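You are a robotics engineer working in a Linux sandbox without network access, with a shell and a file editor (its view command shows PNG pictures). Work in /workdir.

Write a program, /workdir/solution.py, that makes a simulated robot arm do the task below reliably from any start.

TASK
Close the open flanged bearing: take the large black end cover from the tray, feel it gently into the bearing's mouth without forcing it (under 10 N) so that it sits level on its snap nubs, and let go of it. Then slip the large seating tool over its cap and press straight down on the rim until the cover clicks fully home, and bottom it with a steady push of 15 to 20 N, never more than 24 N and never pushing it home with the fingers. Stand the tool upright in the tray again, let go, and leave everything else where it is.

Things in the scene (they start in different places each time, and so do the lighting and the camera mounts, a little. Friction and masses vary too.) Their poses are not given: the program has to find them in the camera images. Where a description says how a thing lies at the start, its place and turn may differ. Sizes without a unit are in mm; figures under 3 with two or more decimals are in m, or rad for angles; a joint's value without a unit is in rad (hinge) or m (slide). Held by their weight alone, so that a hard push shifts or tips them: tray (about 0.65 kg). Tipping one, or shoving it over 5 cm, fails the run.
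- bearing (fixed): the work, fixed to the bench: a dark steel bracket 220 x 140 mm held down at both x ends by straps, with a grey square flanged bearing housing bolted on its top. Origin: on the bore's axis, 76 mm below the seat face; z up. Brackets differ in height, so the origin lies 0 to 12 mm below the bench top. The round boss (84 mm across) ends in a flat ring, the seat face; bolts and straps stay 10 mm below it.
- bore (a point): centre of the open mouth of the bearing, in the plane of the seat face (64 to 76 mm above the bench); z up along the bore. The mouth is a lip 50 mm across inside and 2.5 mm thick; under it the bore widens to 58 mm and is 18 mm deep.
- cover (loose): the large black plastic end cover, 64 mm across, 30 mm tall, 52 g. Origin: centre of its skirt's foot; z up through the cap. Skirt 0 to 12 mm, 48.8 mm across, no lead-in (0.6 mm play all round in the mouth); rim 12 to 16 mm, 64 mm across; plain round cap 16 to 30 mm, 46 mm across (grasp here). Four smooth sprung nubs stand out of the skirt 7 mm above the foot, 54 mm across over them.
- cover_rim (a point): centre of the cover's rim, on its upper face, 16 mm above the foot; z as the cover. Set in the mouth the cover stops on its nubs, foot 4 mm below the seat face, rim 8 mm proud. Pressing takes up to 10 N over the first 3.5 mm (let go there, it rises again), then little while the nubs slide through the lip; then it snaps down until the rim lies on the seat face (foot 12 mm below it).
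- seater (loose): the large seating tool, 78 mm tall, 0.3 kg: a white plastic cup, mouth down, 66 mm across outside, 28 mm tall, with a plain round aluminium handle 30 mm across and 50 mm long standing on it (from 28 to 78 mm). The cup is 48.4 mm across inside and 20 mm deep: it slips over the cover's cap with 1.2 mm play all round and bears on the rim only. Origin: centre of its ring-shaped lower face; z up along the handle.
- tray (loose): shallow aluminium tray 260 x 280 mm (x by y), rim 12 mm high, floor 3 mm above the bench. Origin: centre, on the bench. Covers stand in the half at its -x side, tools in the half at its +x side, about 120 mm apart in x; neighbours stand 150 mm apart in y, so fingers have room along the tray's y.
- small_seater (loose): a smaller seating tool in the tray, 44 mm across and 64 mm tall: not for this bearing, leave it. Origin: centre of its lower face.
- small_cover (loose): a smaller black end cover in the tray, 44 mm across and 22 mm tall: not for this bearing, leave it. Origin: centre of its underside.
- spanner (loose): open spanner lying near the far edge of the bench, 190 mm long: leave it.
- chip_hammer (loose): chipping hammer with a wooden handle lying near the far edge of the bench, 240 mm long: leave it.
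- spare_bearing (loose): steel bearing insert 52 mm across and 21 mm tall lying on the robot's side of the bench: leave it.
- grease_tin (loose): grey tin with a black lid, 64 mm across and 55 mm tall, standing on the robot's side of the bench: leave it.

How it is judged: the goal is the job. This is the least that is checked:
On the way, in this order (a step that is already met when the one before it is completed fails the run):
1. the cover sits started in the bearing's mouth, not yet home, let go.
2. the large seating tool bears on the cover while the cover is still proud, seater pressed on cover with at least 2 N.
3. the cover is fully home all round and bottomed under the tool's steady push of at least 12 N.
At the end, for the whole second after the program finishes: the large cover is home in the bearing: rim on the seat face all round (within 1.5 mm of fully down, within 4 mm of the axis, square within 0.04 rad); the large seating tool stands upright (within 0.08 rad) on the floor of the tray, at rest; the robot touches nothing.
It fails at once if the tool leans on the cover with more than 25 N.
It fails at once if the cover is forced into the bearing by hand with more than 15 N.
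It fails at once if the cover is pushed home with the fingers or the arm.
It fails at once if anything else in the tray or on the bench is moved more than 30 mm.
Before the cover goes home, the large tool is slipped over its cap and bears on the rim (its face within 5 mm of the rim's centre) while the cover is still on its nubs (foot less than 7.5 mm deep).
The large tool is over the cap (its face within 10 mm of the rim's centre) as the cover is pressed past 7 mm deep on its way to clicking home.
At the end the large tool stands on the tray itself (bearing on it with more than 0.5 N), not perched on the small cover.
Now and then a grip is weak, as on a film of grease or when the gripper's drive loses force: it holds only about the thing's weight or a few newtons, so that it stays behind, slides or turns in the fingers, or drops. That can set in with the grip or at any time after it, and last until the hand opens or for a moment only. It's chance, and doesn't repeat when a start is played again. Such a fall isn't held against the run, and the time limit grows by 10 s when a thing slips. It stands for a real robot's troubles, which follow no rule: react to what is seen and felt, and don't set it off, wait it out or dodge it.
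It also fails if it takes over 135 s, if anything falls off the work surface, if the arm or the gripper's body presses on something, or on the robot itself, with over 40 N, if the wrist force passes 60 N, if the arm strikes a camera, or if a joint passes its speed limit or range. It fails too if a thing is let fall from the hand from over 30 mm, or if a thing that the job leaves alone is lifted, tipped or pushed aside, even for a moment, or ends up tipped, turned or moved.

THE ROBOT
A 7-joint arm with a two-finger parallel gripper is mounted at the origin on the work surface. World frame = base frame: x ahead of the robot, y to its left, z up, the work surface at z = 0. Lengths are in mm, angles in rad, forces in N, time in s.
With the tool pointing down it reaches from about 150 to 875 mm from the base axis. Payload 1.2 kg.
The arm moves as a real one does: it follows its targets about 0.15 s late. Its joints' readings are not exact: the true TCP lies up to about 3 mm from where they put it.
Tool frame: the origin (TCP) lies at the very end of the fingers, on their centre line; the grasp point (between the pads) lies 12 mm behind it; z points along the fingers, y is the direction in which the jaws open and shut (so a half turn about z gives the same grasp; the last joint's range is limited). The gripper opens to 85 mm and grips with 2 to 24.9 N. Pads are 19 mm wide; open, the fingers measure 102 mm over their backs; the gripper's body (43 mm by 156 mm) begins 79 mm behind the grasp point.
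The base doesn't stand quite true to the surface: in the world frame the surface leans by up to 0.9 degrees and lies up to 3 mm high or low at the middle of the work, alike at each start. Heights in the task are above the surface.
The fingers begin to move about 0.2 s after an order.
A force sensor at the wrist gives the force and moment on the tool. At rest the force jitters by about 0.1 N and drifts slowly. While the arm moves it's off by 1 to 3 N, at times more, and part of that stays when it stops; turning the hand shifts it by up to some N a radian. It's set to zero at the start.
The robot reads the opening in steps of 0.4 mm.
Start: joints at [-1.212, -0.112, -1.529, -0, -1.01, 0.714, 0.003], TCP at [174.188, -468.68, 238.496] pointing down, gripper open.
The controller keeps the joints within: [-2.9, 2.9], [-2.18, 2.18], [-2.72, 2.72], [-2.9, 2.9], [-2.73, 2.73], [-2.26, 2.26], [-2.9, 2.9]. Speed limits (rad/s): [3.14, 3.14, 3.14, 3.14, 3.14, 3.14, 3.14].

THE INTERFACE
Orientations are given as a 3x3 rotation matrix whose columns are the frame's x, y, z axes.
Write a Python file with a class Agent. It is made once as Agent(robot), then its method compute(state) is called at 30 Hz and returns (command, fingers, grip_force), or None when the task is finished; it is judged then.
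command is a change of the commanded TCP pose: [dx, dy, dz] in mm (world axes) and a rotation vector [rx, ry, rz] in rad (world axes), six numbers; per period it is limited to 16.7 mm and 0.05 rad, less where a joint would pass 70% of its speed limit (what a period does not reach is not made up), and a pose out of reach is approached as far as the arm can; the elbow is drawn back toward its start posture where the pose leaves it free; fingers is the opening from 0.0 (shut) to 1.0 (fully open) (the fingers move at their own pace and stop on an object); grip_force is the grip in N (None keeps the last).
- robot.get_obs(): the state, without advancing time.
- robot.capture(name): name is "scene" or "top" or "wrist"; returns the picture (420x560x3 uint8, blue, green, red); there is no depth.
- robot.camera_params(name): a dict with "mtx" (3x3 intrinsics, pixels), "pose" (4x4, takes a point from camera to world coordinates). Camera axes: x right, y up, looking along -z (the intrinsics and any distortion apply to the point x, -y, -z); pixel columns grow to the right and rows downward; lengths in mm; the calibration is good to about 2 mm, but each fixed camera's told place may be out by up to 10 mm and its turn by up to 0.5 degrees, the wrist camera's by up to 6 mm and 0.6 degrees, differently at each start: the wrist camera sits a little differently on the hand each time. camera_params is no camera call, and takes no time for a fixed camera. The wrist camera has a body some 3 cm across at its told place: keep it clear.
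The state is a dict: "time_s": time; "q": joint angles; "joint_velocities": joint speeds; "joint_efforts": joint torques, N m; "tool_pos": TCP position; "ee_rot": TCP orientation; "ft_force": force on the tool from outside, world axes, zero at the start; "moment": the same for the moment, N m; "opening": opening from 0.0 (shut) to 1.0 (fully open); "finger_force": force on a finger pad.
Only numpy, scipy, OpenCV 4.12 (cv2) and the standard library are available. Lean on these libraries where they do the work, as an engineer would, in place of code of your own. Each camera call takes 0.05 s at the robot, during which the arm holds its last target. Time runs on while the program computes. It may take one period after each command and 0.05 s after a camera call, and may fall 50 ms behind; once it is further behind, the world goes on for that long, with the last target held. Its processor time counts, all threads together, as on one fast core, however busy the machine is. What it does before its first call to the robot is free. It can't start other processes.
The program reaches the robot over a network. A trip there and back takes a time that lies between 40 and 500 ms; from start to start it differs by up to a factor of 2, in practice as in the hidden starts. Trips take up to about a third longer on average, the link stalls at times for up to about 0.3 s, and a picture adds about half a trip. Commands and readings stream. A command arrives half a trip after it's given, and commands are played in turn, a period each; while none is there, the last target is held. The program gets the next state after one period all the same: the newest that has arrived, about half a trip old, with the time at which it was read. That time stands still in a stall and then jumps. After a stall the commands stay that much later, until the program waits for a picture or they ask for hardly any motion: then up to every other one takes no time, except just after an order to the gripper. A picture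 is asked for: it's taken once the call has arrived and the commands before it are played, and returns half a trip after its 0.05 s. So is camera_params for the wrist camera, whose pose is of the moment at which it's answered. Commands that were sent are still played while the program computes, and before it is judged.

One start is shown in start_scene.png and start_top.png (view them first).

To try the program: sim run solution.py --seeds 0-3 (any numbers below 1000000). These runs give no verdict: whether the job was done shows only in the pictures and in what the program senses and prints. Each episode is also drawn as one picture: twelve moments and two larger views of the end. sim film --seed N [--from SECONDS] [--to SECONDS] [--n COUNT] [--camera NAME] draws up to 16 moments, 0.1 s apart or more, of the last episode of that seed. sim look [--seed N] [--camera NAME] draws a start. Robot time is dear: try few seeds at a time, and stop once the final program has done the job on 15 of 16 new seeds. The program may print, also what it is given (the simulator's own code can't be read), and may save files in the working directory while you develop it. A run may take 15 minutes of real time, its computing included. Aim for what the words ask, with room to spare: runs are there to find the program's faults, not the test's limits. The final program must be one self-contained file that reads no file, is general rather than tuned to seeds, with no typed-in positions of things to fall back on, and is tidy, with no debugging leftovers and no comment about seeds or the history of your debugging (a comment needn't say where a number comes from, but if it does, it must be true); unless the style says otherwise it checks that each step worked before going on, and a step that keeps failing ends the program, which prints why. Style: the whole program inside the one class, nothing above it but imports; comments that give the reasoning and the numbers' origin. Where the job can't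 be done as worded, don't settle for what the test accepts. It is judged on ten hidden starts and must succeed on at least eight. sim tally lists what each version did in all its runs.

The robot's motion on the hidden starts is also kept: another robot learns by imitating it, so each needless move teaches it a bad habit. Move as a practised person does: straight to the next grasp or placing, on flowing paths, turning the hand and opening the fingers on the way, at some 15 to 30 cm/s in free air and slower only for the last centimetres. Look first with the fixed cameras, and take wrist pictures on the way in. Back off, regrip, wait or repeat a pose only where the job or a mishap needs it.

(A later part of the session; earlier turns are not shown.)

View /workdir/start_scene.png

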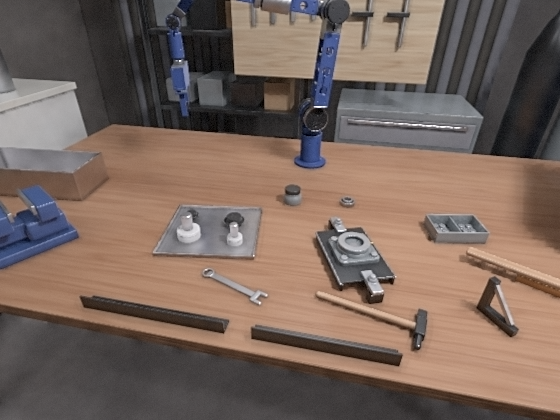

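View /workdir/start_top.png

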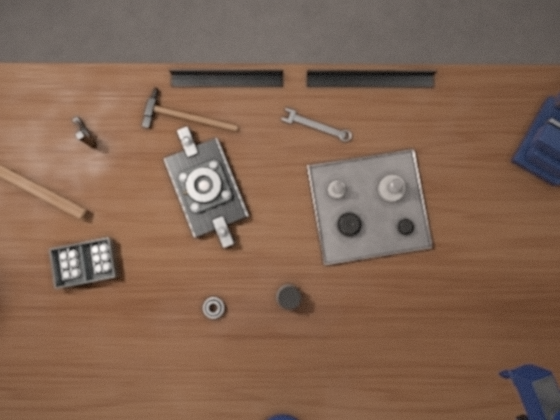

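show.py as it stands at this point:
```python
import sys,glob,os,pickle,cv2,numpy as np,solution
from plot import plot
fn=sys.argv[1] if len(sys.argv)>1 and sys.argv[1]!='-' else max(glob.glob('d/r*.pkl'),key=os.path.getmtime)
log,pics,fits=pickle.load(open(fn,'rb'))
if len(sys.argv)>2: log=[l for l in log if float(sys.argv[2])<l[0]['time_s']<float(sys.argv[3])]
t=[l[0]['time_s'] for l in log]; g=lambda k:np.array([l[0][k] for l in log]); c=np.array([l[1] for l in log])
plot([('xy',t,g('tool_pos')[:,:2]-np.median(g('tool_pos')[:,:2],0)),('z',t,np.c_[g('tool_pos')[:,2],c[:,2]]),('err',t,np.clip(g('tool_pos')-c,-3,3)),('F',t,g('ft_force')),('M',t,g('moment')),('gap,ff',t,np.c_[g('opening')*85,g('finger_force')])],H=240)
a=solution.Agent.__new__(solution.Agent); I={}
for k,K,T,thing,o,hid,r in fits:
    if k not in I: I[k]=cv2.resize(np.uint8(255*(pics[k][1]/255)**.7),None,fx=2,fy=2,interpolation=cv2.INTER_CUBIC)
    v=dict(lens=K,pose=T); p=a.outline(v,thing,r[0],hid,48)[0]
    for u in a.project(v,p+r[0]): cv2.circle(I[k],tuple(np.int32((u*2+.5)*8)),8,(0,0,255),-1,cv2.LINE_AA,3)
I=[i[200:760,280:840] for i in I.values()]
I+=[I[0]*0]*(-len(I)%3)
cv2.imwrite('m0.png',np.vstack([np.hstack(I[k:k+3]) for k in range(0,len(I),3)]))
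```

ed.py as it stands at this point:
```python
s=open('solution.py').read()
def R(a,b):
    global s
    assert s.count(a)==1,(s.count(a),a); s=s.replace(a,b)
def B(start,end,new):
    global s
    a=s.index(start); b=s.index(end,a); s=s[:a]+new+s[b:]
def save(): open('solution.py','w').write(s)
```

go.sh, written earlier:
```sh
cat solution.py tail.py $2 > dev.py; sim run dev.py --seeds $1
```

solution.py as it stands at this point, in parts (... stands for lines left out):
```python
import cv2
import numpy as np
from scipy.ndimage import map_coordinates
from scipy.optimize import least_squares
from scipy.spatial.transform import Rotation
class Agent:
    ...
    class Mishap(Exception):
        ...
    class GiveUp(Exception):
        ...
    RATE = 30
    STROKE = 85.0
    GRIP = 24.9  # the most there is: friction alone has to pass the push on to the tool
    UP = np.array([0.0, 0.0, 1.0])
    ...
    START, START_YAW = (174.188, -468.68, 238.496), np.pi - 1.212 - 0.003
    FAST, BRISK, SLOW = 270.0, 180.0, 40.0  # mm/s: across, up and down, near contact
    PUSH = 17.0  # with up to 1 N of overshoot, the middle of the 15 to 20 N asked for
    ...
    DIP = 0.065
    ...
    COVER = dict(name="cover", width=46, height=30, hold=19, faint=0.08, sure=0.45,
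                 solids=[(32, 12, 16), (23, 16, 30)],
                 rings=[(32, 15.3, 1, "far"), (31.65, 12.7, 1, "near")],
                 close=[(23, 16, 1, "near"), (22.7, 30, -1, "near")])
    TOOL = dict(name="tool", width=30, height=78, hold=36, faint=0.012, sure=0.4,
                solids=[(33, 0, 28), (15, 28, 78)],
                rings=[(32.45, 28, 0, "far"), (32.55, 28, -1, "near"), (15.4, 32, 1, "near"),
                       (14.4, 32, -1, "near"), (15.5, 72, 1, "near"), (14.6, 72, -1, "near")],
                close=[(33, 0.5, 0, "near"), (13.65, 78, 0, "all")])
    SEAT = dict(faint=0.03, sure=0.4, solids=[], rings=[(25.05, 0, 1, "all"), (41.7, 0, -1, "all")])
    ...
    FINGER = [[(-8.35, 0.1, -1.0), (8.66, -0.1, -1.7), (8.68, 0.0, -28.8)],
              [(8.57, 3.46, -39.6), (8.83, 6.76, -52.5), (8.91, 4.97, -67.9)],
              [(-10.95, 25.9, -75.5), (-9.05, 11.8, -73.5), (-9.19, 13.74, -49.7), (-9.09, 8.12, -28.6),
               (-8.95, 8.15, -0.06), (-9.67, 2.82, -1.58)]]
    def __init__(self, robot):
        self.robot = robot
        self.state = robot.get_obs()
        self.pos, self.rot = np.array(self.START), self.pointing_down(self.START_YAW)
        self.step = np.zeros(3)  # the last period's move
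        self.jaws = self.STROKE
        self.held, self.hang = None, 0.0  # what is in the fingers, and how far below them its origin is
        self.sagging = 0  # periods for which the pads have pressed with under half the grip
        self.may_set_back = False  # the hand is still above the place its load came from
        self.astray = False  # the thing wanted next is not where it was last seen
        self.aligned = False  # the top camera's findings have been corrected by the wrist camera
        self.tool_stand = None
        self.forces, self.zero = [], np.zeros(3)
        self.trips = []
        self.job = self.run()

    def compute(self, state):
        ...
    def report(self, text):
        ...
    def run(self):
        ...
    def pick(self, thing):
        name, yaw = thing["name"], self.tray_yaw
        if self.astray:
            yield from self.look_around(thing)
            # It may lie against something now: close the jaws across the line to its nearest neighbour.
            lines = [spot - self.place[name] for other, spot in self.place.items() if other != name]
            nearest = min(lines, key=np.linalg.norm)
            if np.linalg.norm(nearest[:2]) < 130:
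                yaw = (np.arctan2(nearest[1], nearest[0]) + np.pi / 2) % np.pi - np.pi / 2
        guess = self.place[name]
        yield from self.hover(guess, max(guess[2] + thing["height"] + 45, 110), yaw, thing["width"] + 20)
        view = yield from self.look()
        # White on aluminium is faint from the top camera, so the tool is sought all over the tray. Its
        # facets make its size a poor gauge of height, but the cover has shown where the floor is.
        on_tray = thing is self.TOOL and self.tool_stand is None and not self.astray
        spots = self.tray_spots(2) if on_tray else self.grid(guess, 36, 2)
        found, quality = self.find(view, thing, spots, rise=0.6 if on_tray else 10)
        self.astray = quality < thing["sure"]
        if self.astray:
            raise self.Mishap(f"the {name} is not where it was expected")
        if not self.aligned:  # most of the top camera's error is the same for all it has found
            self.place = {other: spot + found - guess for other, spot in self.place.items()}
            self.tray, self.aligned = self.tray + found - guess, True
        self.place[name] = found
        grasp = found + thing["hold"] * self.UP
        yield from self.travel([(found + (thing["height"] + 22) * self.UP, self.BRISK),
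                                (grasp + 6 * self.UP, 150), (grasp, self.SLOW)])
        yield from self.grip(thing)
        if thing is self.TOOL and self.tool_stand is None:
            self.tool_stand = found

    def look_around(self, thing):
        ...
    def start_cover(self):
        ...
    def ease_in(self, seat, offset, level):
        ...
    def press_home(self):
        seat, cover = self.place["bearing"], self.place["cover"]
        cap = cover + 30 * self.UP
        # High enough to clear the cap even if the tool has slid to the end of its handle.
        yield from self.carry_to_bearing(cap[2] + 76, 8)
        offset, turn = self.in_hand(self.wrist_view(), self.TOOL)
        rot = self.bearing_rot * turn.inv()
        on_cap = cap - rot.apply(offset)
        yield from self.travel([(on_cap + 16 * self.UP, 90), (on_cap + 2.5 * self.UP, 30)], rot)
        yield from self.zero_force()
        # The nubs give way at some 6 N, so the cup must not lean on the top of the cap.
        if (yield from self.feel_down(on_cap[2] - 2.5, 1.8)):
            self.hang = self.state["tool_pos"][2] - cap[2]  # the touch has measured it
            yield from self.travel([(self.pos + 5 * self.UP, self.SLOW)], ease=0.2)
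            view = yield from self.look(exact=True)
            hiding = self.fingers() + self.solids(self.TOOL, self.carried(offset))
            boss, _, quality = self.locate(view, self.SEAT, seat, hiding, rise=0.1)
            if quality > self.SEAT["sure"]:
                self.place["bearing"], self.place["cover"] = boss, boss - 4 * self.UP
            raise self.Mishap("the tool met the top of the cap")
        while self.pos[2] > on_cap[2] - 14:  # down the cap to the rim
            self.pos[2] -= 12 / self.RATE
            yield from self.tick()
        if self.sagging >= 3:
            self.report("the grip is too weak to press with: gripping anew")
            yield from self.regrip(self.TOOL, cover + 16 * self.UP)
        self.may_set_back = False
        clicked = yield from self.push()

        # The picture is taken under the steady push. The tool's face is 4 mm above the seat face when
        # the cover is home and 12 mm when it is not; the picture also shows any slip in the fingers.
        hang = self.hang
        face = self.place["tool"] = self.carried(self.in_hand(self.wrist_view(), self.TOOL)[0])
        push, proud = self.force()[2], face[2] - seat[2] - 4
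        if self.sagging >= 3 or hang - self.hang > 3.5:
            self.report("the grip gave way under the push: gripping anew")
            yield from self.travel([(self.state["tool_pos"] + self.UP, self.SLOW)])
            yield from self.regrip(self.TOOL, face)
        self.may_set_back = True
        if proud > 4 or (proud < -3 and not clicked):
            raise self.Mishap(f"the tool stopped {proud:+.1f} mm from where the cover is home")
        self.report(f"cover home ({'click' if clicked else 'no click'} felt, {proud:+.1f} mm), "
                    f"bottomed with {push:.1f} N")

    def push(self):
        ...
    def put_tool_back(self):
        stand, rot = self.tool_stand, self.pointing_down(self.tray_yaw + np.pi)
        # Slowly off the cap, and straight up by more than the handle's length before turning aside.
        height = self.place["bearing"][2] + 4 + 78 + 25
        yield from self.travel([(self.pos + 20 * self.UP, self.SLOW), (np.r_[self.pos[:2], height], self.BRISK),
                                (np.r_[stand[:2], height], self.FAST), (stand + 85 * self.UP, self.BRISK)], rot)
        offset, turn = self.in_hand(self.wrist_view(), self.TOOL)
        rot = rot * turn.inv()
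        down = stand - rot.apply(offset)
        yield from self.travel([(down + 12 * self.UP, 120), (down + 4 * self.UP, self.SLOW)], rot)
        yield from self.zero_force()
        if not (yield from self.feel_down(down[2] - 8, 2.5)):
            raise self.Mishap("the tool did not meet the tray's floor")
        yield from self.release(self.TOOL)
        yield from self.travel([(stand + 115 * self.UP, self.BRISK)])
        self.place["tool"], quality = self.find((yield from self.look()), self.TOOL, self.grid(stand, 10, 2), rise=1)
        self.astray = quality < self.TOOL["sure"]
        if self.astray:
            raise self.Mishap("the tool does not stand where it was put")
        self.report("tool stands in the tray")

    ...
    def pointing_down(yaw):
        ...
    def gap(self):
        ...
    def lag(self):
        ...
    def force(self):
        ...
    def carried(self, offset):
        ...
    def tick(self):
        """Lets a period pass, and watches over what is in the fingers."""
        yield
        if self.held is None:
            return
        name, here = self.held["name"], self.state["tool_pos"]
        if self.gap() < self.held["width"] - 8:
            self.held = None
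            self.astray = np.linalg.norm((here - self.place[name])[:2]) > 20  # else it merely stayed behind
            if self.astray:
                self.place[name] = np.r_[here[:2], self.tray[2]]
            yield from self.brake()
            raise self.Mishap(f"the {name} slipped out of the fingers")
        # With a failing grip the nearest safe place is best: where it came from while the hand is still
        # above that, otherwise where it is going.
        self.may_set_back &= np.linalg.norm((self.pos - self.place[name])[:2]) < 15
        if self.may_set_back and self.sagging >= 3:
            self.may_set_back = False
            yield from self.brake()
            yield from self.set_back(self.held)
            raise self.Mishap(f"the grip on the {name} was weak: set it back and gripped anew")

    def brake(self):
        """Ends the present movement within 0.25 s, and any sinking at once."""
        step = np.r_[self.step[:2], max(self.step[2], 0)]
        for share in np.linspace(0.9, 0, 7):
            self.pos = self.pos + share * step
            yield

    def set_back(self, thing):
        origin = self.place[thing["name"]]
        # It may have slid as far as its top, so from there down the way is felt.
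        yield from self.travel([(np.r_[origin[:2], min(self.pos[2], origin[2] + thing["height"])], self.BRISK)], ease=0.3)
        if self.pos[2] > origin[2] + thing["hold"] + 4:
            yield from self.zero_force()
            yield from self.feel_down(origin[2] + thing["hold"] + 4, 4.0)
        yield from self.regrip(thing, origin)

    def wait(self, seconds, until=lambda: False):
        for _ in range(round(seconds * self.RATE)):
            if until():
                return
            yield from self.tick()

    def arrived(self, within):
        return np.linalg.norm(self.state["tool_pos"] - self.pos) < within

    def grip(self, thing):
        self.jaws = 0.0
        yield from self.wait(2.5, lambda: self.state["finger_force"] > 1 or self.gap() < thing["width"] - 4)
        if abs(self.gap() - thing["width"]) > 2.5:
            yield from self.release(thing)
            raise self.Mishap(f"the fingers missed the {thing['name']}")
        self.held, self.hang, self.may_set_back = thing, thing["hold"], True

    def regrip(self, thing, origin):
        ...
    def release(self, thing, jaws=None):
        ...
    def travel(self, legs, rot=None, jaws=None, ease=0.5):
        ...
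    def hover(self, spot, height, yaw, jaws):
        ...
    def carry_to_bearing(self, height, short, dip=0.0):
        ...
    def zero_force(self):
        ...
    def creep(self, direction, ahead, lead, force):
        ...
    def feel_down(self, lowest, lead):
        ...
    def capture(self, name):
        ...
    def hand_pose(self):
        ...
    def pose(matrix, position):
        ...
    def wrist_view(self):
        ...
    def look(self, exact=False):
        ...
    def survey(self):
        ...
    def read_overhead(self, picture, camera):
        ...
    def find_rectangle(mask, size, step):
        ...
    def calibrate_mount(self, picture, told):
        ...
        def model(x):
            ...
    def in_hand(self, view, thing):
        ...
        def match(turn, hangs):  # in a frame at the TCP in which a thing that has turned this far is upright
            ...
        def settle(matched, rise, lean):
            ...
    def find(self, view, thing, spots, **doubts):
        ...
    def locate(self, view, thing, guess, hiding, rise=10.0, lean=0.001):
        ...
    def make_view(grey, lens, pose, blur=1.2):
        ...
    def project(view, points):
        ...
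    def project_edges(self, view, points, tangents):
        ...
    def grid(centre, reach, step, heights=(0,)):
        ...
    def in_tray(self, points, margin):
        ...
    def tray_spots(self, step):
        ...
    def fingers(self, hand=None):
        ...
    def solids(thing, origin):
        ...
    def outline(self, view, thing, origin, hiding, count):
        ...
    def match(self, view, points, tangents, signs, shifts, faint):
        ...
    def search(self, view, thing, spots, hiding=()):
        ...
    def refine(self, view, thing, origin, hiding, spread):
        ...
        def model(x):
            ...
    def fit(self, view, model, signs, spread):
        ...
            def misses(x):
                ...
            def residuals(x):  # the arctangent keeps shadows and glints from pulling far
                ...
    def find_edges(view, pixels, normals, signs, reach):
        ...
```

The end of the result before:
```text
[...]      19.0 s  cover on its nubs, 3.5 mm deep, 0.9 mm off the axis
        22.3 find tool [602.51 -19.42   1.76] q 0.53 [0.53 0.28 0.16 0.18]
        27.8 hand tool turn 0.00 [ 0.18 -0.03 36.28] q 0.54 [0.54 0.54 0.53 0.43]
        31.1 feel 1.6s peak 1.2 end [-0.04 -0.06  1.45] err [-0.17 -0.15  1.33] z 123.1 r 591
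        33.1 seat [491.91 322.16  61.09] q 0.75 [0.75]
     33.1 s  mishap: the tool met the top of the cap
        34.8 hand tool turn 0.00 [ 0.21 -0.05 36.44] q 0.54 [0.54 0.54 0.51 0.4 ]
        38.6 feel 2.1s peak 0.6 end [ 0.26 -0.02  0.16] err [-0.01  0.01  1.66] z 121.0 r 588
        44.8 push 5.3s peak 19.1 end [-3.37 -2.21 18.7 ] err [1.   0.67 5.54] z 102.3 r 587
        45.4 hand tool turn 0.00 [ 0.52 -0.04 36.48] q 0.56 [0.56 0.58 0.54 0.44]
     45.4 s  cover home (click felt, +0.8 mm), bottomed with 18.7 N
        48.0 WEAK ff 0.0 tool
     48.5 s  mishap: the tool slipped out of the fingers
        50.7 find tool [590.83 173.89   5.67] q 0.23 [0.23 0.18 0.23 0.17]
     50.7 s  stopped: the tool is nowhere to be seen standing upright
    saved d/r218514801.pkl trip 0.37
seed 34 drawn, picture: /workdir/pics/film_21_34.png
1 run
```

```bash
cd /workdir; cp d/r218300962.pkl d/f1.pkl; cp d/r218514801.pkl d/f2.pkl; python3 -c "
import pickle,cv2,numpy as np
a=pickle.load(open('d/f1.pkl','rb'))[1]; b=pickle.load(open('d/f2.pkl','rb'))[1]
cv2.imwrite('m1.png',np.vstack([np.hstack([a[3][1],a[4][1],a[9][1]]),np.hstack([b[3][1],b[-2][1],b[-1][1]])]))
"; python3 show.py d/f1.pkl 44 56; sim film --seed 34 --from 46.5 --to 50 --n 12 --camera scene
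```

View /workdir/m1.png

View /workdir/m.png

```text
picture: /workdir/pics/part_0_34.png
```

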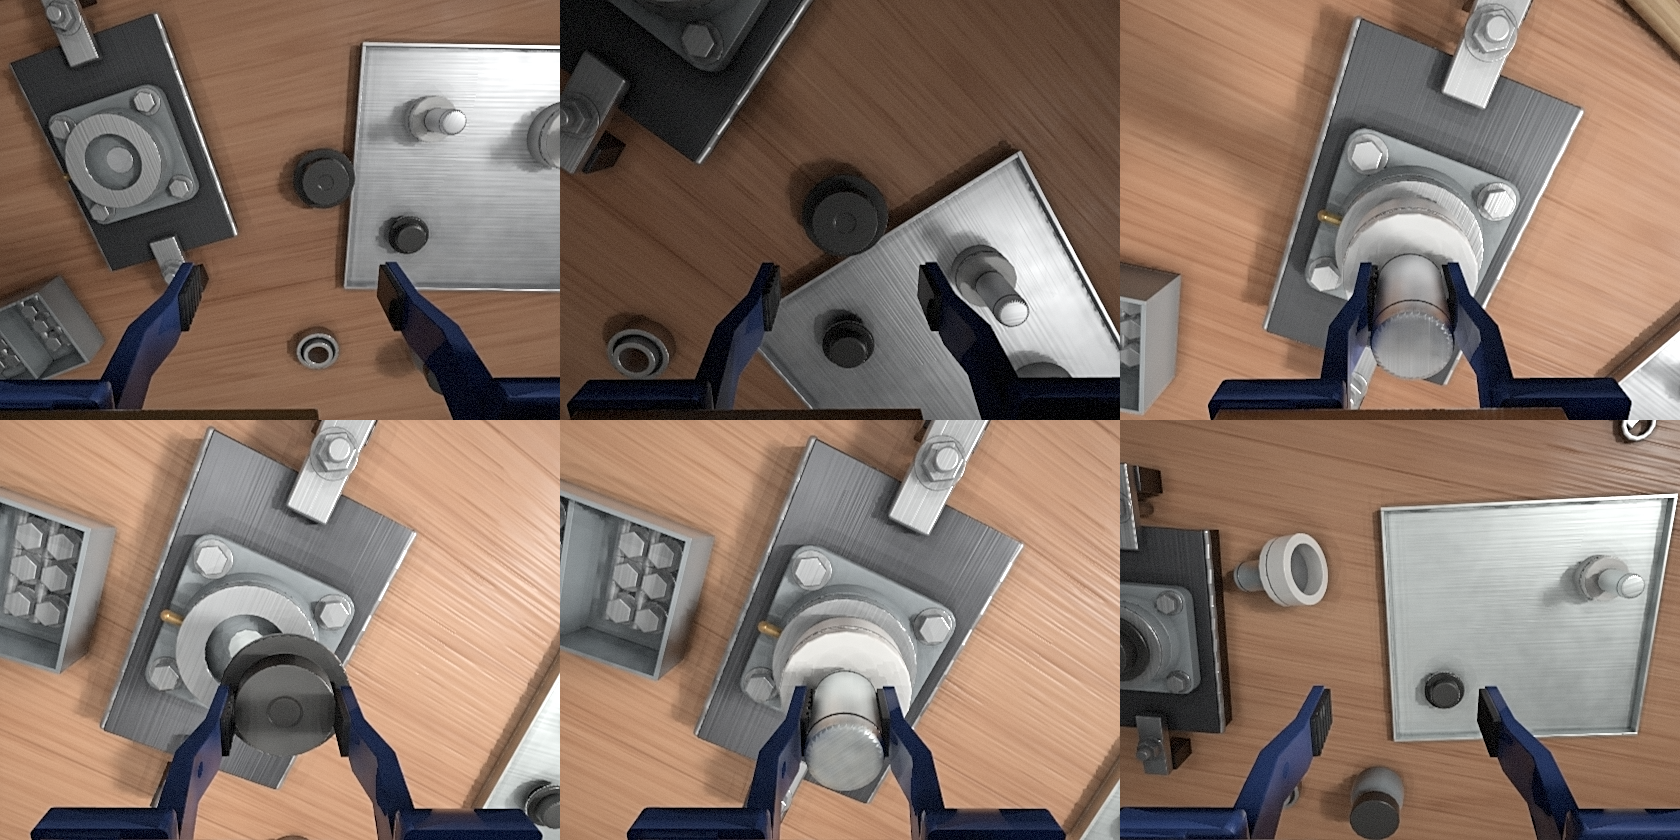

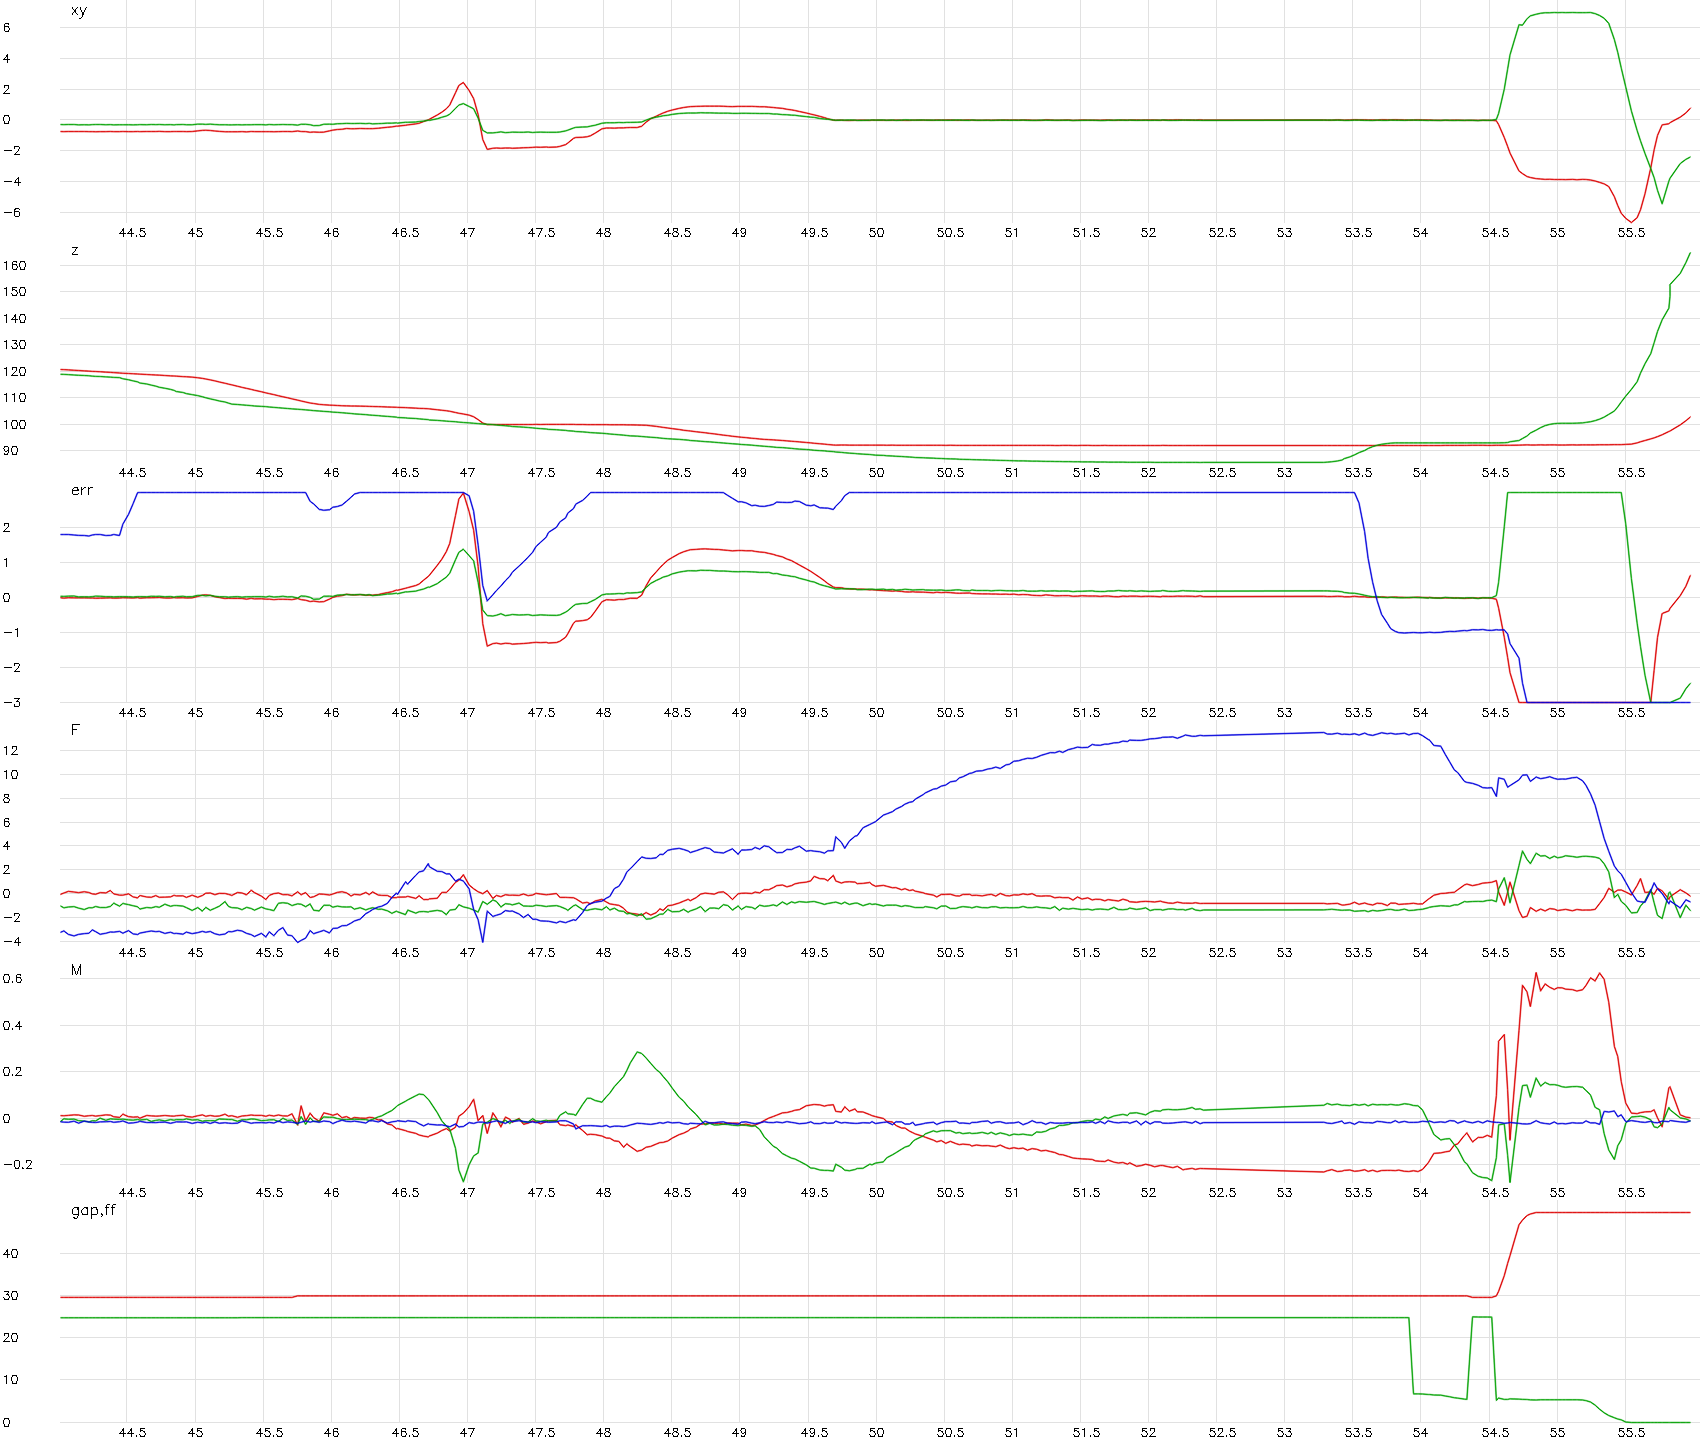

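```bash
cd /workdir; python3 - <<'E'
from ed import *
R('''        yield from self.wait(2.5, lambda: self.state["finger_force"] > 1 or self.gap() < thing["width"] - 4)
        if abs(self.gap() - thing["width"]) > 2.5:
''','''
        def excess():
            return self.gap() - thing["width"]

        yield from self.wait(2.5, lambda: excess() < -4 or (excess() < 2.5 and self.state["finger_force"] > 1))
        if abs(excess()) > 2.5:
''')
B("        if self.sagging >= 3 or hang","        if proud > 4",'''        self.gave_way = self.sagging >= 3 or hang - self.hang > 3.5
''')
R('''        stand, rot = self.tool_stand, self.pointing_down(self.tray_yaw + np.pi)
''','''        if self.gave_way:  # lifted like that, the tool would stay behind or drop
            self.report("the grip gave way under the push: gripping anew")
            while self.force()[2] > 7:  # what is left of the push goes while this is being read
                self.pos[2] += 10 / self.RATE
                yield from self.tick()
            yield from self.regrip(self.TOOL, self.place["tool"])
        self.may_set_back = True
        stand, rot = self.tool_stand, self.pointing_down(self.tray_yaw + np.pi)
''')
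R('''        self.held, self.hang, self.may_set_back = thing, thing["hold"], True
''','''        self.held, self.hang = thing, thing["hold"]
        self.may_set_back, self.gave_way = True, False
''')
R("        self.astray = False  #","        self.gave_way = False  # the grip failed under the push\n        self.astray = False  #")
save()
s=open('f1.py').read()
s=s.replace("s.n < 3","s.n < 0"); open('f1.py','w').write(s)
E
cat > f3.py <<'E'

Dev = Agent
class Agent(Dev):
    # sensed weak grips: on the cover early in the lift, on the tool high in the lift, before the push and on lifting off
    weak = False; used = (); back = False
    def put_tool_back(s):
        s.back = True; return Dev.put_tool_back(s)
    def compute(s, st):
        c = Dev.compute(s, st)
        if c is None: return c
        if s.jaws > 0: s.weak = False
        if s.held:
            up = s.pos[2] - s.place[s.held['name']][2] - s.held['hold']; far = np.linalg.norm((s.pos - s.place[s.held['name']])[:2])
            for tag, cond in (('a', s.held is s.COVER and up > .01), ('b', s.held is s.TOOL and up > .01), ('c', s.held is s.TOOL and far > 100 and s.step[2] < -.5), ('d', s.back and up > -5)):
                if cond and tag not in s.used: s.used += (tag,); s.weak = True; print('inject', tag)
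        return c[0], c[1], 2.5 if s.weak else c[2]
E
F='find cover.*\[0...\?\]$'; sh go.sh 40 f1.py 2>&1 | grep -v "$F"; sh go.sh 41 f3.py 2>&1 | grep -v "$F"
```

```text
seed 40: ran (53.76 s, 0.94 s of it while the program computed)
  peaks (forces smoothed over 0.04 s; joint_speed as a share of its limit): {'wrist_N': 14.63, 'joint_speed': 0.22}
  printed:
         7.0 find cover [550.99 192.97  -0.46] q 0.91 [0.91 0.18 0.19 0.17]
        12.7 hand cover turn 0.00 [ 0.78  0.02 19.01] q 0.49 [0.49 0.43 0.5  0.41]
        12.7 seat [ 565.88 -181.17   75.95] q 0.83 [0.83]
        16.9 ease 4.2s peak 2.1 end [-0.45  1.    0.84] err [-0.04 -0.81 -0.33] z 91.4 r 595
             felt [ 0.32  0.64 -3.51] onward [-0.32 -0.95  0.  ]
        18.4 seat [ 565.79 -180.56   75.94] q 0.72 [0.72]
     18.4 s  cover on its nubs, 4.3 mm deep, 0.6 mm off the axis
        21.5 find tool [656.33 153.74  -0.4 ] q 0.59 [0.59 0.14 0.22 0.2 ]
        26.9 hand tool turn 0.00 [ 1.7  -0.04 35.74] q 0.55 [0.55 0.57 0.56 0.54]
        30.6 feel 2.0s peak 0.7 end [ 0.53 -0.24 -0.06] err [-0.    0.01  1.61] z 135.1 r 596
        39.5 push 8.1s peak 17.3 end [-1.04  0.81 17.19] err [-0.52  0.19  5.53] z 107.1 r 596
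        40.0 hand tool turn 0.00 [ 0.54  0.02 26.56] q 0.58 [0.25 0.58 0.39 0.43]
     40.0 s  cover home (click felt, +0.6 mm), bottomed with 17.2 N
     40.0 s  the grip gave way under the push: gripping anew
        47.1 hand tool turn 0.00 [ 0.76 -0.08 36.23] q 0.52 [0.52 0.52 0.5  0.42]
        49.8 feel 1.2s peak 1.6 end [-0.13  0.1   1.72] err [-0.   -0.03  1.99] z 37.1 r 675
        52.2 find tool [656.53 153.79  -0.08] q 0.61 [0.61]
     52.2 s  tool stands in the tray
    saved d/r218793185.pkl trip 0.34
seed 40 drawn, picture: /workdir/pics/film_22_40.png
1 run
seed 41: ran (67.17 s, 1.02 s of it while the program computed)
  peaks (forces smoothed over 0.04 s; joint_speed as a share of its limit): {'wrist_N': 16.04, 'joint_speed': 0.19}
  printed:
         6.5 find cover [451.21 -92.08   2.12] q 0.92 [0.92 0.18 0.19 0.19]
    inject a
         8.9 WEAK ff 1.4 cover
     11.3 s  mishap: the grip on the cover was weak: set it back and gripped anew
        15.3 hand cover turn 0.00 [ 2.93 -0.02 19.19] q 0.70 [0.7  0.73 0.73 0.69]
        15.3 seat [559.13 279.47  60.86] q 0.86 [0.86]
        20.0 ease 4.6s peak 4.7 end [ 1.36 -2.47  3.72] err [-1.07  2.33  0.02] z 77.3 r 628
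             felt [ 0.38 -0.51 -2.7 ] onward [-0.45  0.89  0.  ]
        21.6 seat [559.37 278.55  60.87] q 0.68 [0.68]
     21.6 s  cover on its nubs, 3.1 mm deep, 0.6 mm off the axis
        25.2 find tool [ 556.96 -150.43    2.16] q 0.59 [0.59 0.16 0.1  0.23]
    inject b
        27.9 WEAK ff 2.5 tool
        33.4 feel 4.6s peak 0.7 end [ 0.18  0.08 -0.11] err [-0.01  0.02  3.76] z 42.0 r 577
     35.2 s  mishap: the grip on the tool was weak: set it back and gripped anew
        38.9 hand tool turn 0.00 [ 0.24 -0.07 35.49] q 0.49 [0.49 0.53 0.45 0.47]
    inject c
        39.6 WEAK ff 2.5 tool
        42.7 feel 2.2s peak 0.8 end [ 0.15 -0.02  0.54] err [-0.03  0.03  1.63] z 119.9 r 625
     43.5 s  the grip is too weak to press with: gripping anew
        50.3 push 5.0s peak 19.3 end [-4.11 -1.75 18.75] err [1.68 1.38 5.6 ] z 102.3 r 624
        51.0 hand tool turn 0.00 [ 0.41 -0.03 36.07] q 0.61 [0.61 0.62 0.62 0.42]
     51.0 s  cover home (click felt, +1.3 mm), bottomed with 18.7 N
    inject d
        51.8 WEAK ff 2.5 tool
        54.0 feel 1.2s peak 1.7 end [0.74 0.4  1.62] err [3.23 1.67 2.8 ] z 116.4 r 626
     56.1 s  mishap: the grip on the tool was weak: set it back and gripped anew
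        60.2 hand tool turn 0.00 [ 1.01 -0.05 36.27] q 0.61 [0.61 0.61 0.44 0.6 ]
        63.0 feel 1.3s peak 1.4 end [ 0.25 -0.09  1.51] err [-0.03  0.02  1.98] z 40.2 r 578
        65.6 find tool [ 557.02 -150.74    2.38] q 0.62 [0.62]
     65.6 s  tool stands in the tray
    saved d/r219077924.pkl trip 0.40
seed 41 drawn, picture: /workdir/pics/film_23_41.png
1 run
```

```bash
cd /workdir; python3 - <<'E'
from ed import *
B("    def set_back(","    def wait(",'''    def set_back(self, thing):
        """Stands the held thing where it came from and grips it anew, or lets go if it lands too high."""
        origin = self.place[thing["name"]]
        low = origin[2] + thing["hold"] + 4
        # It may have slid as far as its top, so from there down the way is felt.
        top = min(self.pos[2], origin[2] + thing["height"])
        yield from self.travel([(np.r_[origin[:2], top], self.BRISK)], ease=0.3)
        if top > low:
            yield from self.zero_force()
            if (yield from self.feel_down(low, 4.0)):
                yield from self.release(thing)
                return
        yield from self.regrip(thing, origin)

''')
R('was weak: set it back and gripped anew")','was weak, so it was set back")')
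B("            lines = [spot","        guess = self.place[name]",'''            lines = [(spot - self.place[name])[:2] for spot in self.place.values()]
            lines = [line for line in lines if 40 < np.linalg.norm(line) < 130]
            if lines:
                x, y = min(lines, key=np.linalg.norm)
                yaw = (np.arctan2(y, x) + np.pi / 2) % np.pi - np.pi / 2
''')
R('''        self.tool_stand = None
        self.forces, self.zero = [], np.zeros(3)
        self.trips = []
''','''        self.tool_stand = None  # where the tool was first taken from
        self.forces, self.zero = [], np.zeros(3)  # the last few force readings, and their offset
        self.trips = []  # measured round trips of the link
        # Set by the survey: each thing's origin by name, the tray's pose, the wrist camera's intrinsics
        # and pose on the hand, and the hand's way of approach and orientation at the bearing.
        self.place = self.tray = self.tray_yaw = self.lens = self.mount = self.onward = self.bearing_rot = None
''')
save()
E
awk 'length>120{print FILENAME": "FNR}' solution.py; sed -n 1,420p solution.py
```

```text
import cv2
import numpy as np
from scipy.ndimage import map_coordinates
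from scipy.optimize import least_squares
from scipy.spatial.transform import Rotation


class Agent:
    """Starts the end cover in the bearing by hand, presses it home with the seating tool, returns the tool.

    The top camera finds things to some 2 cm. The wrist camera, calibrated on the fingers at each start,
    finds them to about 1 mm by fitting their circular edges; the last millimetre is done by feel.
    The job is a generator that moves the commanded pose (pos, rot) and yields once a period.
    Lengths are in mm, angles in rad, forces in N. Numbers not explained are sizes from the task.
    """

    class Mishap(Exception):
        """A step went wrong and can be tried again."""

    class GiveUp(Exception):
        """The job can't be finished."""

    RATE = 30
    STROKE = 85.0
    GRIP = 24.9  # the most there is: friction alone has to pass the push on to the tool
    UP = np.array([0.0, 0.0, 1.0])
    # Commands add up from the controller's first target, the robot's stated start pose (its yaw
    # follows from the first and last joint). The readings begin a few mm off it and then settle on it.
    START, START_YAW = (174.188, -468.68, 238.496), np.pi - 1.212 - 0.003
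    FAST, BRISK, SLOW = 270.0, 180.0, 40.0  # mm/s: across, up and down, near contact
    PUSH = 17.0  # with up to 1 N of overshoot, the middle of the 15 to 20 N asked for
    # Tilt of the cover as it goes in. It puts the leading edge of the foot 1.6 mm low, as a lead-in, yet
    # the trailing edge is in the mouth before the leading nub touches (24.4 * DIP + 27 * DIP < 4 mm).
    DIP = 0.065

    # hold:   height of the fingertips above the thing's origin (3 mm clear of the rim, 8 mm of the cup).
    # solids: (radius, from z, to z), for what hides what.
    # rings:  edges as (radius, z, sign, half). Sign 1 is brighter outside, -1 darker, 0 either; the half
    #         is that near to or far from the camera. They are the task's sizes less the chamfers and
    #         facets measured in wrist pictures, which also show two dark lines round the tool's handle.
    # close:  further edges that show well only in the fingers: the cap's foot and top, the cup's lower
    #         edge and the handle's top.
    # faint:  contrast (a pixel's change in log brightness) below which an edge counts for little. Black on
    #         grey is bold, so shadows can be played down; white on aluminium is not.
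    # sure:   the least quality of fit (see fit) for the thing to count as seen.
    COVER = dict(name="cover", width=46, height=30, hold=19, faint=0.08, sure=0.45,
                 solids=[(32, 12, 16), (23, 16, 30)],
                 rings=[(32, 15.3, 1, "far"), (31.65, 12.7, 1, "near")],
                 close=[(23, 16, 1, "near"), (22.7, 30, -1, "near")])
    TOOL = dict(name="tool", width=30, height=78, hold=36, faint=0.012, sure=0.4,
                solids=[(33, 0, 28), (15, 28, 78)],
                rings=[(32.45, 28, 0, "far"), (32.55, 28, -1, "near"), (15.4, 32, 1, "near"),
                       (14.4, 32, -1, "near"), (15.5, 72, 1, "near"), (14.6, 72, -1, "near")],
                close=[(33, 0.5, 0, "near"), (13.65, 78, 0, "all")])
    SEAT = dict(faint=0.03, sure=0.4, solids=[], rings=[(25.05, 0, 1, "all"), (41.7, 0, -1, "all")])
    # Outline of the +y finger as the wrist camera sees it, in the tool frame with y counted from the
    # pad's face: pad, inner side, outer side. Triangulated from pictures at several openings.
    FINGER = [[(-8.35, 0.1, -1.0), (8.66, -0.1, -1.7), (8.68, 0.0, -28.8)],
              [(8.57, 3.46, -39.6), (8.83, 6.76, -52.5), (8.91, 4.97, -67.9)],
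              [(-10.95, 25.9, -75.5), (-9.05, 11.8, -73.5), (-9.19, 13.74, -49.7), (-9.09, 8.12, -28.6),
               (-8.95, 8.15, -0.06), (-9.67, 2.82, -1.58)]]

    def __init__(self, robot):
        self.robot = robot
        self.state = robot.get_obs()
        self.pos, self.rot = np.array(self.START), self.pointing_down(self.START_YAW)
        self.step = np.zeros(3)  # the last period's move
        self.jaws = self.STROKE
        self.held, self.hang = None, 0.0  # what is in the fingers, and how far below them its origin is
        self.sagging = 0  # periods for which the pads have pressed with under half the grip
        self.may_set_back = False  # the hand is still above the place its load came from
        self.gave_way = False  # the grip failed under the push
        self.astray = False  # the thing wanted next is not where it was last seen
        self.aligned = False  # the top camera's findings have been corrected by the wrist camera
        self.tool_stand = None  # where the tool was first taken from
        self.forces, self.zero = [], np.zeros(3)  # the last few force readings, and their offset
        self.trips = []  # measured round trips of the link
        # Set by the survey: each thing's origin by name, the tray's pose, the wrist camera's intrinsics
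        # and pose on the hand, and the hand's way of approach and orientation at the bearing.
        self.place = self.tray = self.tray_yaw = self.lens = self.mount = self.onward = self.bearing_rot = None
        self.job = self.run()

    def compute(self, state):
        self.state = state
        self.forces = self.forces[-3:] + [state["ft_force"]]
        self.sagging = self.sagging + 1 if self.held and state["finger_force"] < self.GRIP / 2 else 0
        pos, rot = self.pos.copy(), self.rot
        try:
            next(self.job)
        except StopIteration:
            return None
        except self.GiveUp as why:
            self.report(f"stopped: {why}")
            return None
        self.step = self.pos - pos
        return np.r_[self.step, (self.rot * rot.inv()).as_rotvec()], self.jaws / self.STROKE, self.GRIP

    def report(self, text):
        print(f"{self.state['time_s']:5.1f} s  {text}")

    # ---------------------------------------------------------------------------------- the job

    def run(self):
        self.survey()
        for thing, step in ((self.COVER, self.start_cover), (self.TOOL, self.press_home),
                            (self.TOOL, self.put_tool_back)):
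            for _ in range(5):
                try:
                    if self.held is None:
                        yield from self.pick(thing)
                    yield from step()
                    break
                except self.Mishap as why:
                    self.report(f"mishap: {why}")
            else:
                raise self.GiveUp(f"{step.__name__} went wrong five times")

    def pick(self, thing):
        name, yaw = thing["name"], self.tray_yaw
        if self.astray:
            yield from self.look_around(thing)
            # It may lie against something now: close the jaws across the line to its nearest neighbour.
            lines = [(spot - self.place[name])[:2] for spot in self.place.values()]
            lines = [line for line in lines if 40 < np.linalg.norm(line) < 130]
            if lines:
                x, y = min(lines, key=np.linalg.norm)
                yaw = (np.arctan2(y, x) + np.pi / 2) % np.pi - np.pi / 2
        guess = self.place[name]
        yield from self.hover(guess, max(guess[2] + thing["height"] + 45, 110), yaw, thing["width"] + 20)
        view = yield from self.look()
        # White on aluminium is faint from the top camera, so the tool is sought all over the tray. Its
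        # facets make its size a poor gauge of height, but the cover has shown where the floor is.
        on_tray = thing is self.TOOL and self.tool_stand is None and not self.astray
        spots = self.tray_spots(2) if on_tray else self.grid(guess, 36, 2)
        found, quality = self.find(view, thing, spots, rise=0.6 if on_tray else 10)
        self.astray = quality < thing["sure"]
        if self.astray:
            raise self.Mishap(f"the {name} is not where it was expected")
        if not self.aligned:  # most of the top camera's error is the same for all it has found
            self.place = {other: spot + found - guess for other, spot in self.place.items()}
            self.tray, self.aligned = self.tray + found - guess, True
        self.place[name] = found
        grasp = found + thing["hold"] * self.UP
        yield from self.travel([(found + (thing["height"] + 22) * self.UP, self.BRISK),
                                (grasp + 6 * self.UP, 150), (grasp, self.SLOW)])
        yield from self.grip(thing)
        if thing is self.TOOL and self.tool_stand is None:
            self.tool_stand = found

    def look_around(self, thing):
        """Finds a thing that has got away, from high enough to clear the tool standing on the bearing."""
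        name, seat = thing["name"], self.place["bearing"]
        yield from self.hover(self.place[name], 220, self.tray_yaw, self.STROKE)
        view = yield from self.look()
        levels = [self.grid(np.r_[self.place[name][:2], self.tray[2]], 170, 2)]
        if np.linalg.norm((self.place[name] - seat)[:2]) < 200:  # on the bracket, the seat or the cover
            levels += [self.grid(seat + height * self.UP, 64, 2) for height in range(-48, 29, 12)]
        self.place[name], quality = max((self.find(view, thing, spots) for spots in levels),
                                        key=lambda result: result[1])
        if quality < thing["sure"]:
            raise self.GiveUp(f"the {name} is nowhere to be seen standing upright")

    def start_cover(self):
        # Carried with its foot 12 mm above the tools' handles; the seat face is lower than they are.
        yield from self.carry_to_bearing(self.tray[2] + 78 + 12 + self.COVER["hold"], 12, self.DIP)
        view = yield from self.look(exact=True)
        offset, turn = self.in_hand(view, self.COVER)
        hiding = self.fingers() + self.solids(self.COVER, self.carried(offset))
        spots = self.grid(self.place["bearing"], 18, 1.5, range(-12, 13, 4))
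        seat, _, quality = self.locate(view, self.SEAT, self.search(view, self.SEAT, spots, hiding)[0], hiding)
        if quality < self.SEAT["sure"]:
            raise self.Mishap("the bearing's mouth was not made out")
        self.place["bearing"] = seat
        yield from self.ease_in(seat, offset, self.bearing_rot * turn.inv())
        yield from self.release(self.COVER, 76)  # wide enough to show the rim on both sides

        # Cover and seat in one picture tell how it sits, whatever the arm's readings are worth.
        view = yield from self.look()
        boss, _, _ = self.locate(view, self.SEAT, seat, self.fingers() + self.solids(self.COVER, seat), rise=0.1)
        cover, quality = max((self.find(view, self.COVER, self.grid(boss - depth * self.UP, 10, 1), lean=0.01)
                              for depth in (4, 2, 0)), key=lambda result: result[1])
        self.place["cover"], self.astray = cover, quality < self.COVER["sure"]
        off_axis, depth = np.linalg.norm((cover - boss)[:2]), boss[2] - cover[2]
        if self.astray or off_axis > 2 or depth < 1.4:  # 4 mm can look like 2; perched on the lip it is 0
            raise self.Mishap(f"the cover does not sit on its nubs ({off_axis:.1f} mm off, {depth:.1f} mm deep)")
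        if depth > 8:
            raise self.GiveUp("the cover has gone home without the tool")
        # The joints' play lay on opposite sides in the two pictures, so their mean is the best aim.
        self.place["bearing"] = (seat + boss) / 2
        self.place["cover"] = self.place["bearing"] - 4 * self.UP
        self.report(f"cover on its nubs, {depth:.1f} mm deep, {off_axis:.1f} mm off the axis")

    def ease_in(self, seat, offset, level):
        """Hooks the dipped edge of the foot into the mouth, slides on until the rest drops in, levels it.

        The play in the arm's joints alone is more than the mouth's 0.6 mm, so the cover comes down 2.2 mm
        short of the axis and is slid up to 1.5 mm past it; the dipped edge centres it sideways.
        """
        dip = self.DIP * np.cross(self.UP, self.onward)
        rot = Rotation.from_rotvec(dip) * level
        foot = -2.2 * self.onward + 3 * self.UP  # from the middle of the mouth
        ready = seat + foot - rot.apply(offset)
        hanging = self.state["ft_force"][2]
        yield from self.travel([(ready + 8 * self.UP, 60), (ready, 25)], rot)
        yield from self.zero_force()
        self.zero[2] = min(self.zero[2], hanging + 0.7)  # more than drift: it is touching already
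        levelled = 0.0
        for _ in range(7 * self.RATE):
            felt = self.carried(offset) - seat
            if felt[2] < -1.8 or levelled:  # in all round: level it and give way to the side force
                levelled += 1.5 / self.RATE
                foot[:2] += 0.15 * (felt + 0.5 * self.force() - foot)[:2]
            elif foot[2] < 0.8:
                room = 1.5 - foot @ self.onward
                foot += min(self.creep(self.onward, foot - felt, 1.7, 1.5), room) * self.onward
            # The nubs stop it at 4 mm but give way soon after, so it is never sent deeper than 3.2 mm.
            foot[2] = max(foot[2] - self.creep(-self.UP, foot - felt, 1.8, 3.5), -3.2)
            self.rot = Rotation.from_rotvec(max(0.0, 1 - levelled) * dip) * level
            self.pos = seat + foot - self.rot.apply(offset)
            yield from self.tick()
            if levelled >= 1:
                return
        raise self.Mishap("the cover did not go into the mouth")

    def press_home(self):
        seat, cover = self.place["bearing"], self.place["cover"]
        cap = cover + 30 * self.UP
        # High enough to clear the cap even if the tool has slid to the end of its handle.
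        yield from self.carry_to_bearing(cap[2] + 76, 8)
        offset, turn = self.in_hand(self.wrist_view(), self.TOOL)
        rot = self.bearing_rot * turn.inv()
        on_cap = cap - rot.apply(offset)
        yield from self.travel([(on_cap + 16 * self.UP, 90), (on_cap + 2.5 * self.UP, 30)], rot)
        yield from self.zero_force()
        # The nubs give way at some 6 N, so the cup must not lean on the top of the cap.
        if (yield from self.feel_down(on_cap[2] - 2.5, 1.8)):
            self.hang = self.state["tool_pos"][2] - cap[2]  # the touch has measured it
            yield from self.travel([(self.pos + 5 * self.UP, self.SLOW)], ease=0.2)
            view = yield from self.look(exact=True)
            hiding = self.fingers() + self.solids(self.TOOL, self.carried(offset))
            boss, _, quality = self.locate(view, self.SEAT, seat, hiding, rise=0.1)
            if quality > self.SEAT["sure"]:
                self.place["bearing"], self.place["cover"] = boss, boss - 4 * self.UP
            raise self.Mishap("the tool met the top of the cap")
        while self.pos[2] > on_cap[2] - 14:  # down the cap to the rim
            self.pos[2] -= 12 / self.RATE
            yield from self.tick()
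        if self.sagging >= 3:
            self.report("the grip is too weak to press with: gripping anew")
            yield from self.regrip(self.TOOL, cover + 16 * self.UP)
        self.may_set_back = False
        clicked = yield from self.push()

        # The picture is taken under the steady push. The tool's face is 4 mm above the seat face when
        # the cover is home and 12 mm when it is not; the picture also shows any slip in the fingers.
        hang = self.hang
        face = self.place["tool"] = self.carried(self.in_hand(self.wrist_view(), self.TOOL)[0])
        push, proud = self.force()[2], face[2] - seat[2] - 4
        self.gave_way = self.sagging >= 3 or hang - self.hang > 3.5
        if proud > 4 or (proud < -3 and not clicked):
            raise self.Mishap(f"the tool stopped {proud:+.1f} mm from where the cover is home")
        self.report(f"cover home ({'click' if clicked else 'no click'} felt, {proud:+.1f} mm), "
                    f"bottomed with {push:.1f} N")

    def push(self):
        """Presses through the click and on until the push has been steady for a second. True if it clicked."""
        # The arm is the spring: measured at 2 N/mm at 680 mm from the base and about 3 N/mm at 490 mm.
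        # The force is raised by at most 8 N/s, and the last of it over about two lags, slowly enough for the
        # late readings to cause little overshoot.
        stiffness = 2.0 * (680 / np.hypot(*self.pos[:2])) ** 1.4
        steady, peak, clicked = 0, 0.0, False
        for _ in range(20 * self.RATE):
            force = self.force()
            peak = max(peak, force[2])
            clicked |= peak > 3 and force[2] < peak / 2
            steady = steady + 1 if -1.5 < force[2] - self.PUSH < 2.5 else 0
            if steady > self.RATE:
                return clicked
            rise = np.clip((self.PUSH - force[2]) / (1.9 * self.lag()), -8, 8)
            self.pos += np.r_[0.15 * force[:2], -rise / stiffness] / self.RATE  # yields sideways too
            yield from self.tick()
        raise self.Mishap("the push did not become steady")

    def put_tool_back(self):
        if self.gave_way:  # lifted like that, the tool would stay behind or drop
            self.report("the grip gave way under the push: gripping anew")
            while self.force()[2] > 7:  # what is left of the push goes while this is being read
                self.pos[2] += 10 / self.RATE
                yield from self.tick()
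            yield from self.regrip(self.TOOL, self.place["tool"])
        self.may_set_back = True
        stand, rot = self.tool_stand, self.pointing_down(self.tray_yaw + np.pi)
        # Slowly off the cap, and straight up by more than the handle's length before turning aside.
        height = self.place["bearing"][2] + 4 + 78 + 25
        yield from self.travel([(self.pos + 20 * self.UP, self.SLOW), (np.r_[self.pos[:2], height], self.BRISK),
                                (np.r_[stand[:2], height], self.FAST), (stand + 85 * self.UP, self.BRISK)], rot)
        offset, turn = self.in_hand(self.wrist_view(), self.TOOL)
        rot = rot * turn.inv()
        down = stand - rot.apply(offset)
        yield from self.travel([(down + 12 * self.UP, 120), (down + 4 * self.UP, self.SLOW)], rot)
        yield from self.zero_force()
        if not (yield from self.feel_down(down[2] - 8, 2.5)):
            raise self.Mishap("the tool did not meet the tray's floor")
        yield from self.release(self.TOOL)
        yield from self.travel([(stand + 115 * self.UP, self.BRISK)])
        self.place["tool"], quality = self.find((yield from self.look()), self.TOOL, self.grid(stand, 10, 2), rise=1)
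        self.astray = quality < self.TOOL["sure"]
        if self.astray:
            raise self.Mishap("the tool does not stand where it was put")
        self.report("tool stands in the tray")

    # ---------------------------------------------------------------------------------- hand and arm

    @staticmethod
    def pointing_down(yaw):
        return Rotation.from_euler("xz", [np.pi, yaw])

    def gap(self):
        return self.state["opening"] * self.STROKE

    def lag(self):
        """Seconds from a command until its effect is read: a trip and the arm's own 0.15 s."""
        return np.median(self.trips) + 0.15

    def force(self):
        return np.mean(self.forces[-2:], axis=0) - self.zero

    def carried(self, offset):
        """Where the readings put a point given in the tool frame."""
        return self.state["tool_pos"] + self.state["ee_rot"] @ offset

    def tick(self):
        """Lets a period pass, and watches over what is in the fingers."""
        yield
        if self.held is None:
            return
        name, here = self.held["name"], self.state["tool_pos"]
        if self.gap() < self.held["width"] - 8:
            self.held = None
            self.astray = np.linalg.norm((here - self.place[name])[:2]) > 20  # else it merely stayed behind
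            if self.astray:
                self.place[name] = np.r_[here[:2], self.tray[2]]
            yield from self.brake()
            raise self.Mishap(f"the {name} slipped out of the fingers")
        # With a failing grip the nearest safe place is best: where it came from while the hand is still
        # above that, otherwise where it is going.
        self.may_set_back &= np.linalg.norm((self.pos - self.place[name])[:2]) < 15
        if self.may_set_back and self.sagging >= 3:
            self.may_set_back = False
            yield from self.brake()
            yield from self.set_back(self.held)
            raise self.Mishap(f"the grip on the {name} was weak, so it was set back")

    def brake(self):
        """Ends the present movement within 0.25 s, and any sinking at once."""
        step = np.r_[self.step[:2], max(self.step[2], 0)]
        for share in np.linspace(0.9, 0, 7):
            self.pos = self.pos + share * step
            yield

    def set_back(self, thing):
        """Stands the held thing where it came from and grips it anew, or lets go if it lands too high."""
        origin = self.place[thing["name"]]
        low = origin[2] + thing["hold"] + 4
        # It may have slid as far as its top, so from there down the way is felt.
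        top = min(self.pos[2], origin[2] + thing["height"])
        yield from self.travel([(np.r_[origin[:2], top], self.BRISK)], ease=0.3)
        if top > low:
            yield from self.zero_force()
            if (yield from self.feel_down(low, 4.0)):
                yield from self.release(thing)
                return
        yield from self.regrip(thing, origin)

    def wait(self, seconds, until=lambda: False):
        for _ in range(round(seconds * self.RATE)):
            if until():
                return
            yield from self.tick()

    def arrived(self, within):
        return np.linalg.norm(self.state["tool_pos"] - self.pos) < within

    def grip(self, thing):
        self.jaws = 0.0

        def excess():
            return self.gap() - thing["width"]

        yield from self.wait(2.5, lambda: excess() < -4 or (excess() < 2.5 and self.state["finger_force"] > 1))
        if abs(excess()) > 2.5:
            yield from self.release(thing)
            raise self.Mishap(f"the fingers missed the {thing['name']}")
        self.held, self.hang = thing, thing["hold"]
        self.may_set_back, self.gave_way = True, False

    def regrip(self, thing, origin):
        """Opens on a thing that stands at `origin` and takes it at the proper height."""
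        yield from self.release(thing)
        yield from self.travel([(origin + thing["hold"] * self.UP, self.SLOW)], ease=0.3)
        yield from self.grip(thing)

    def release(self, thing, jaws=None):
        self.held, self.jaws = None, jaws or thing["width"] + 20
        yield from self.wait(2.5, lambda: self.gap() > thing["width"] + 3)

    def travel(self, legs, rot=None, jaws=None, ease=0.5):
        """Runs through legs of (goal, speed) in one movement, turning and setting the jaws on the way.

        Smoothing the steps over `ease` seconds rounds the corners and softens start and stop.
        """
        steps, at = [], self.pos
        for goal, speed in legs:
            count = int(np.ceil(np.linalg.norm(goal - at) / speed * self.RATE)) or 1
            steps += [(goal - at) / count] * count
            at = goal
        # The hand turns while it moves across, not while it rises or sinks next to something.
        across = np.linalg.norm(np.array(steps)[:, :2], axis=1) + 0.01
        turn = np.zeros(3) if rot is None else (rot * self.rot.inv()).as_rotvec()
        ease = max(ease, np.linalg.norm(turn) / 0.6)  # keeps a big turn on a short way under 1.2 rad/s
```

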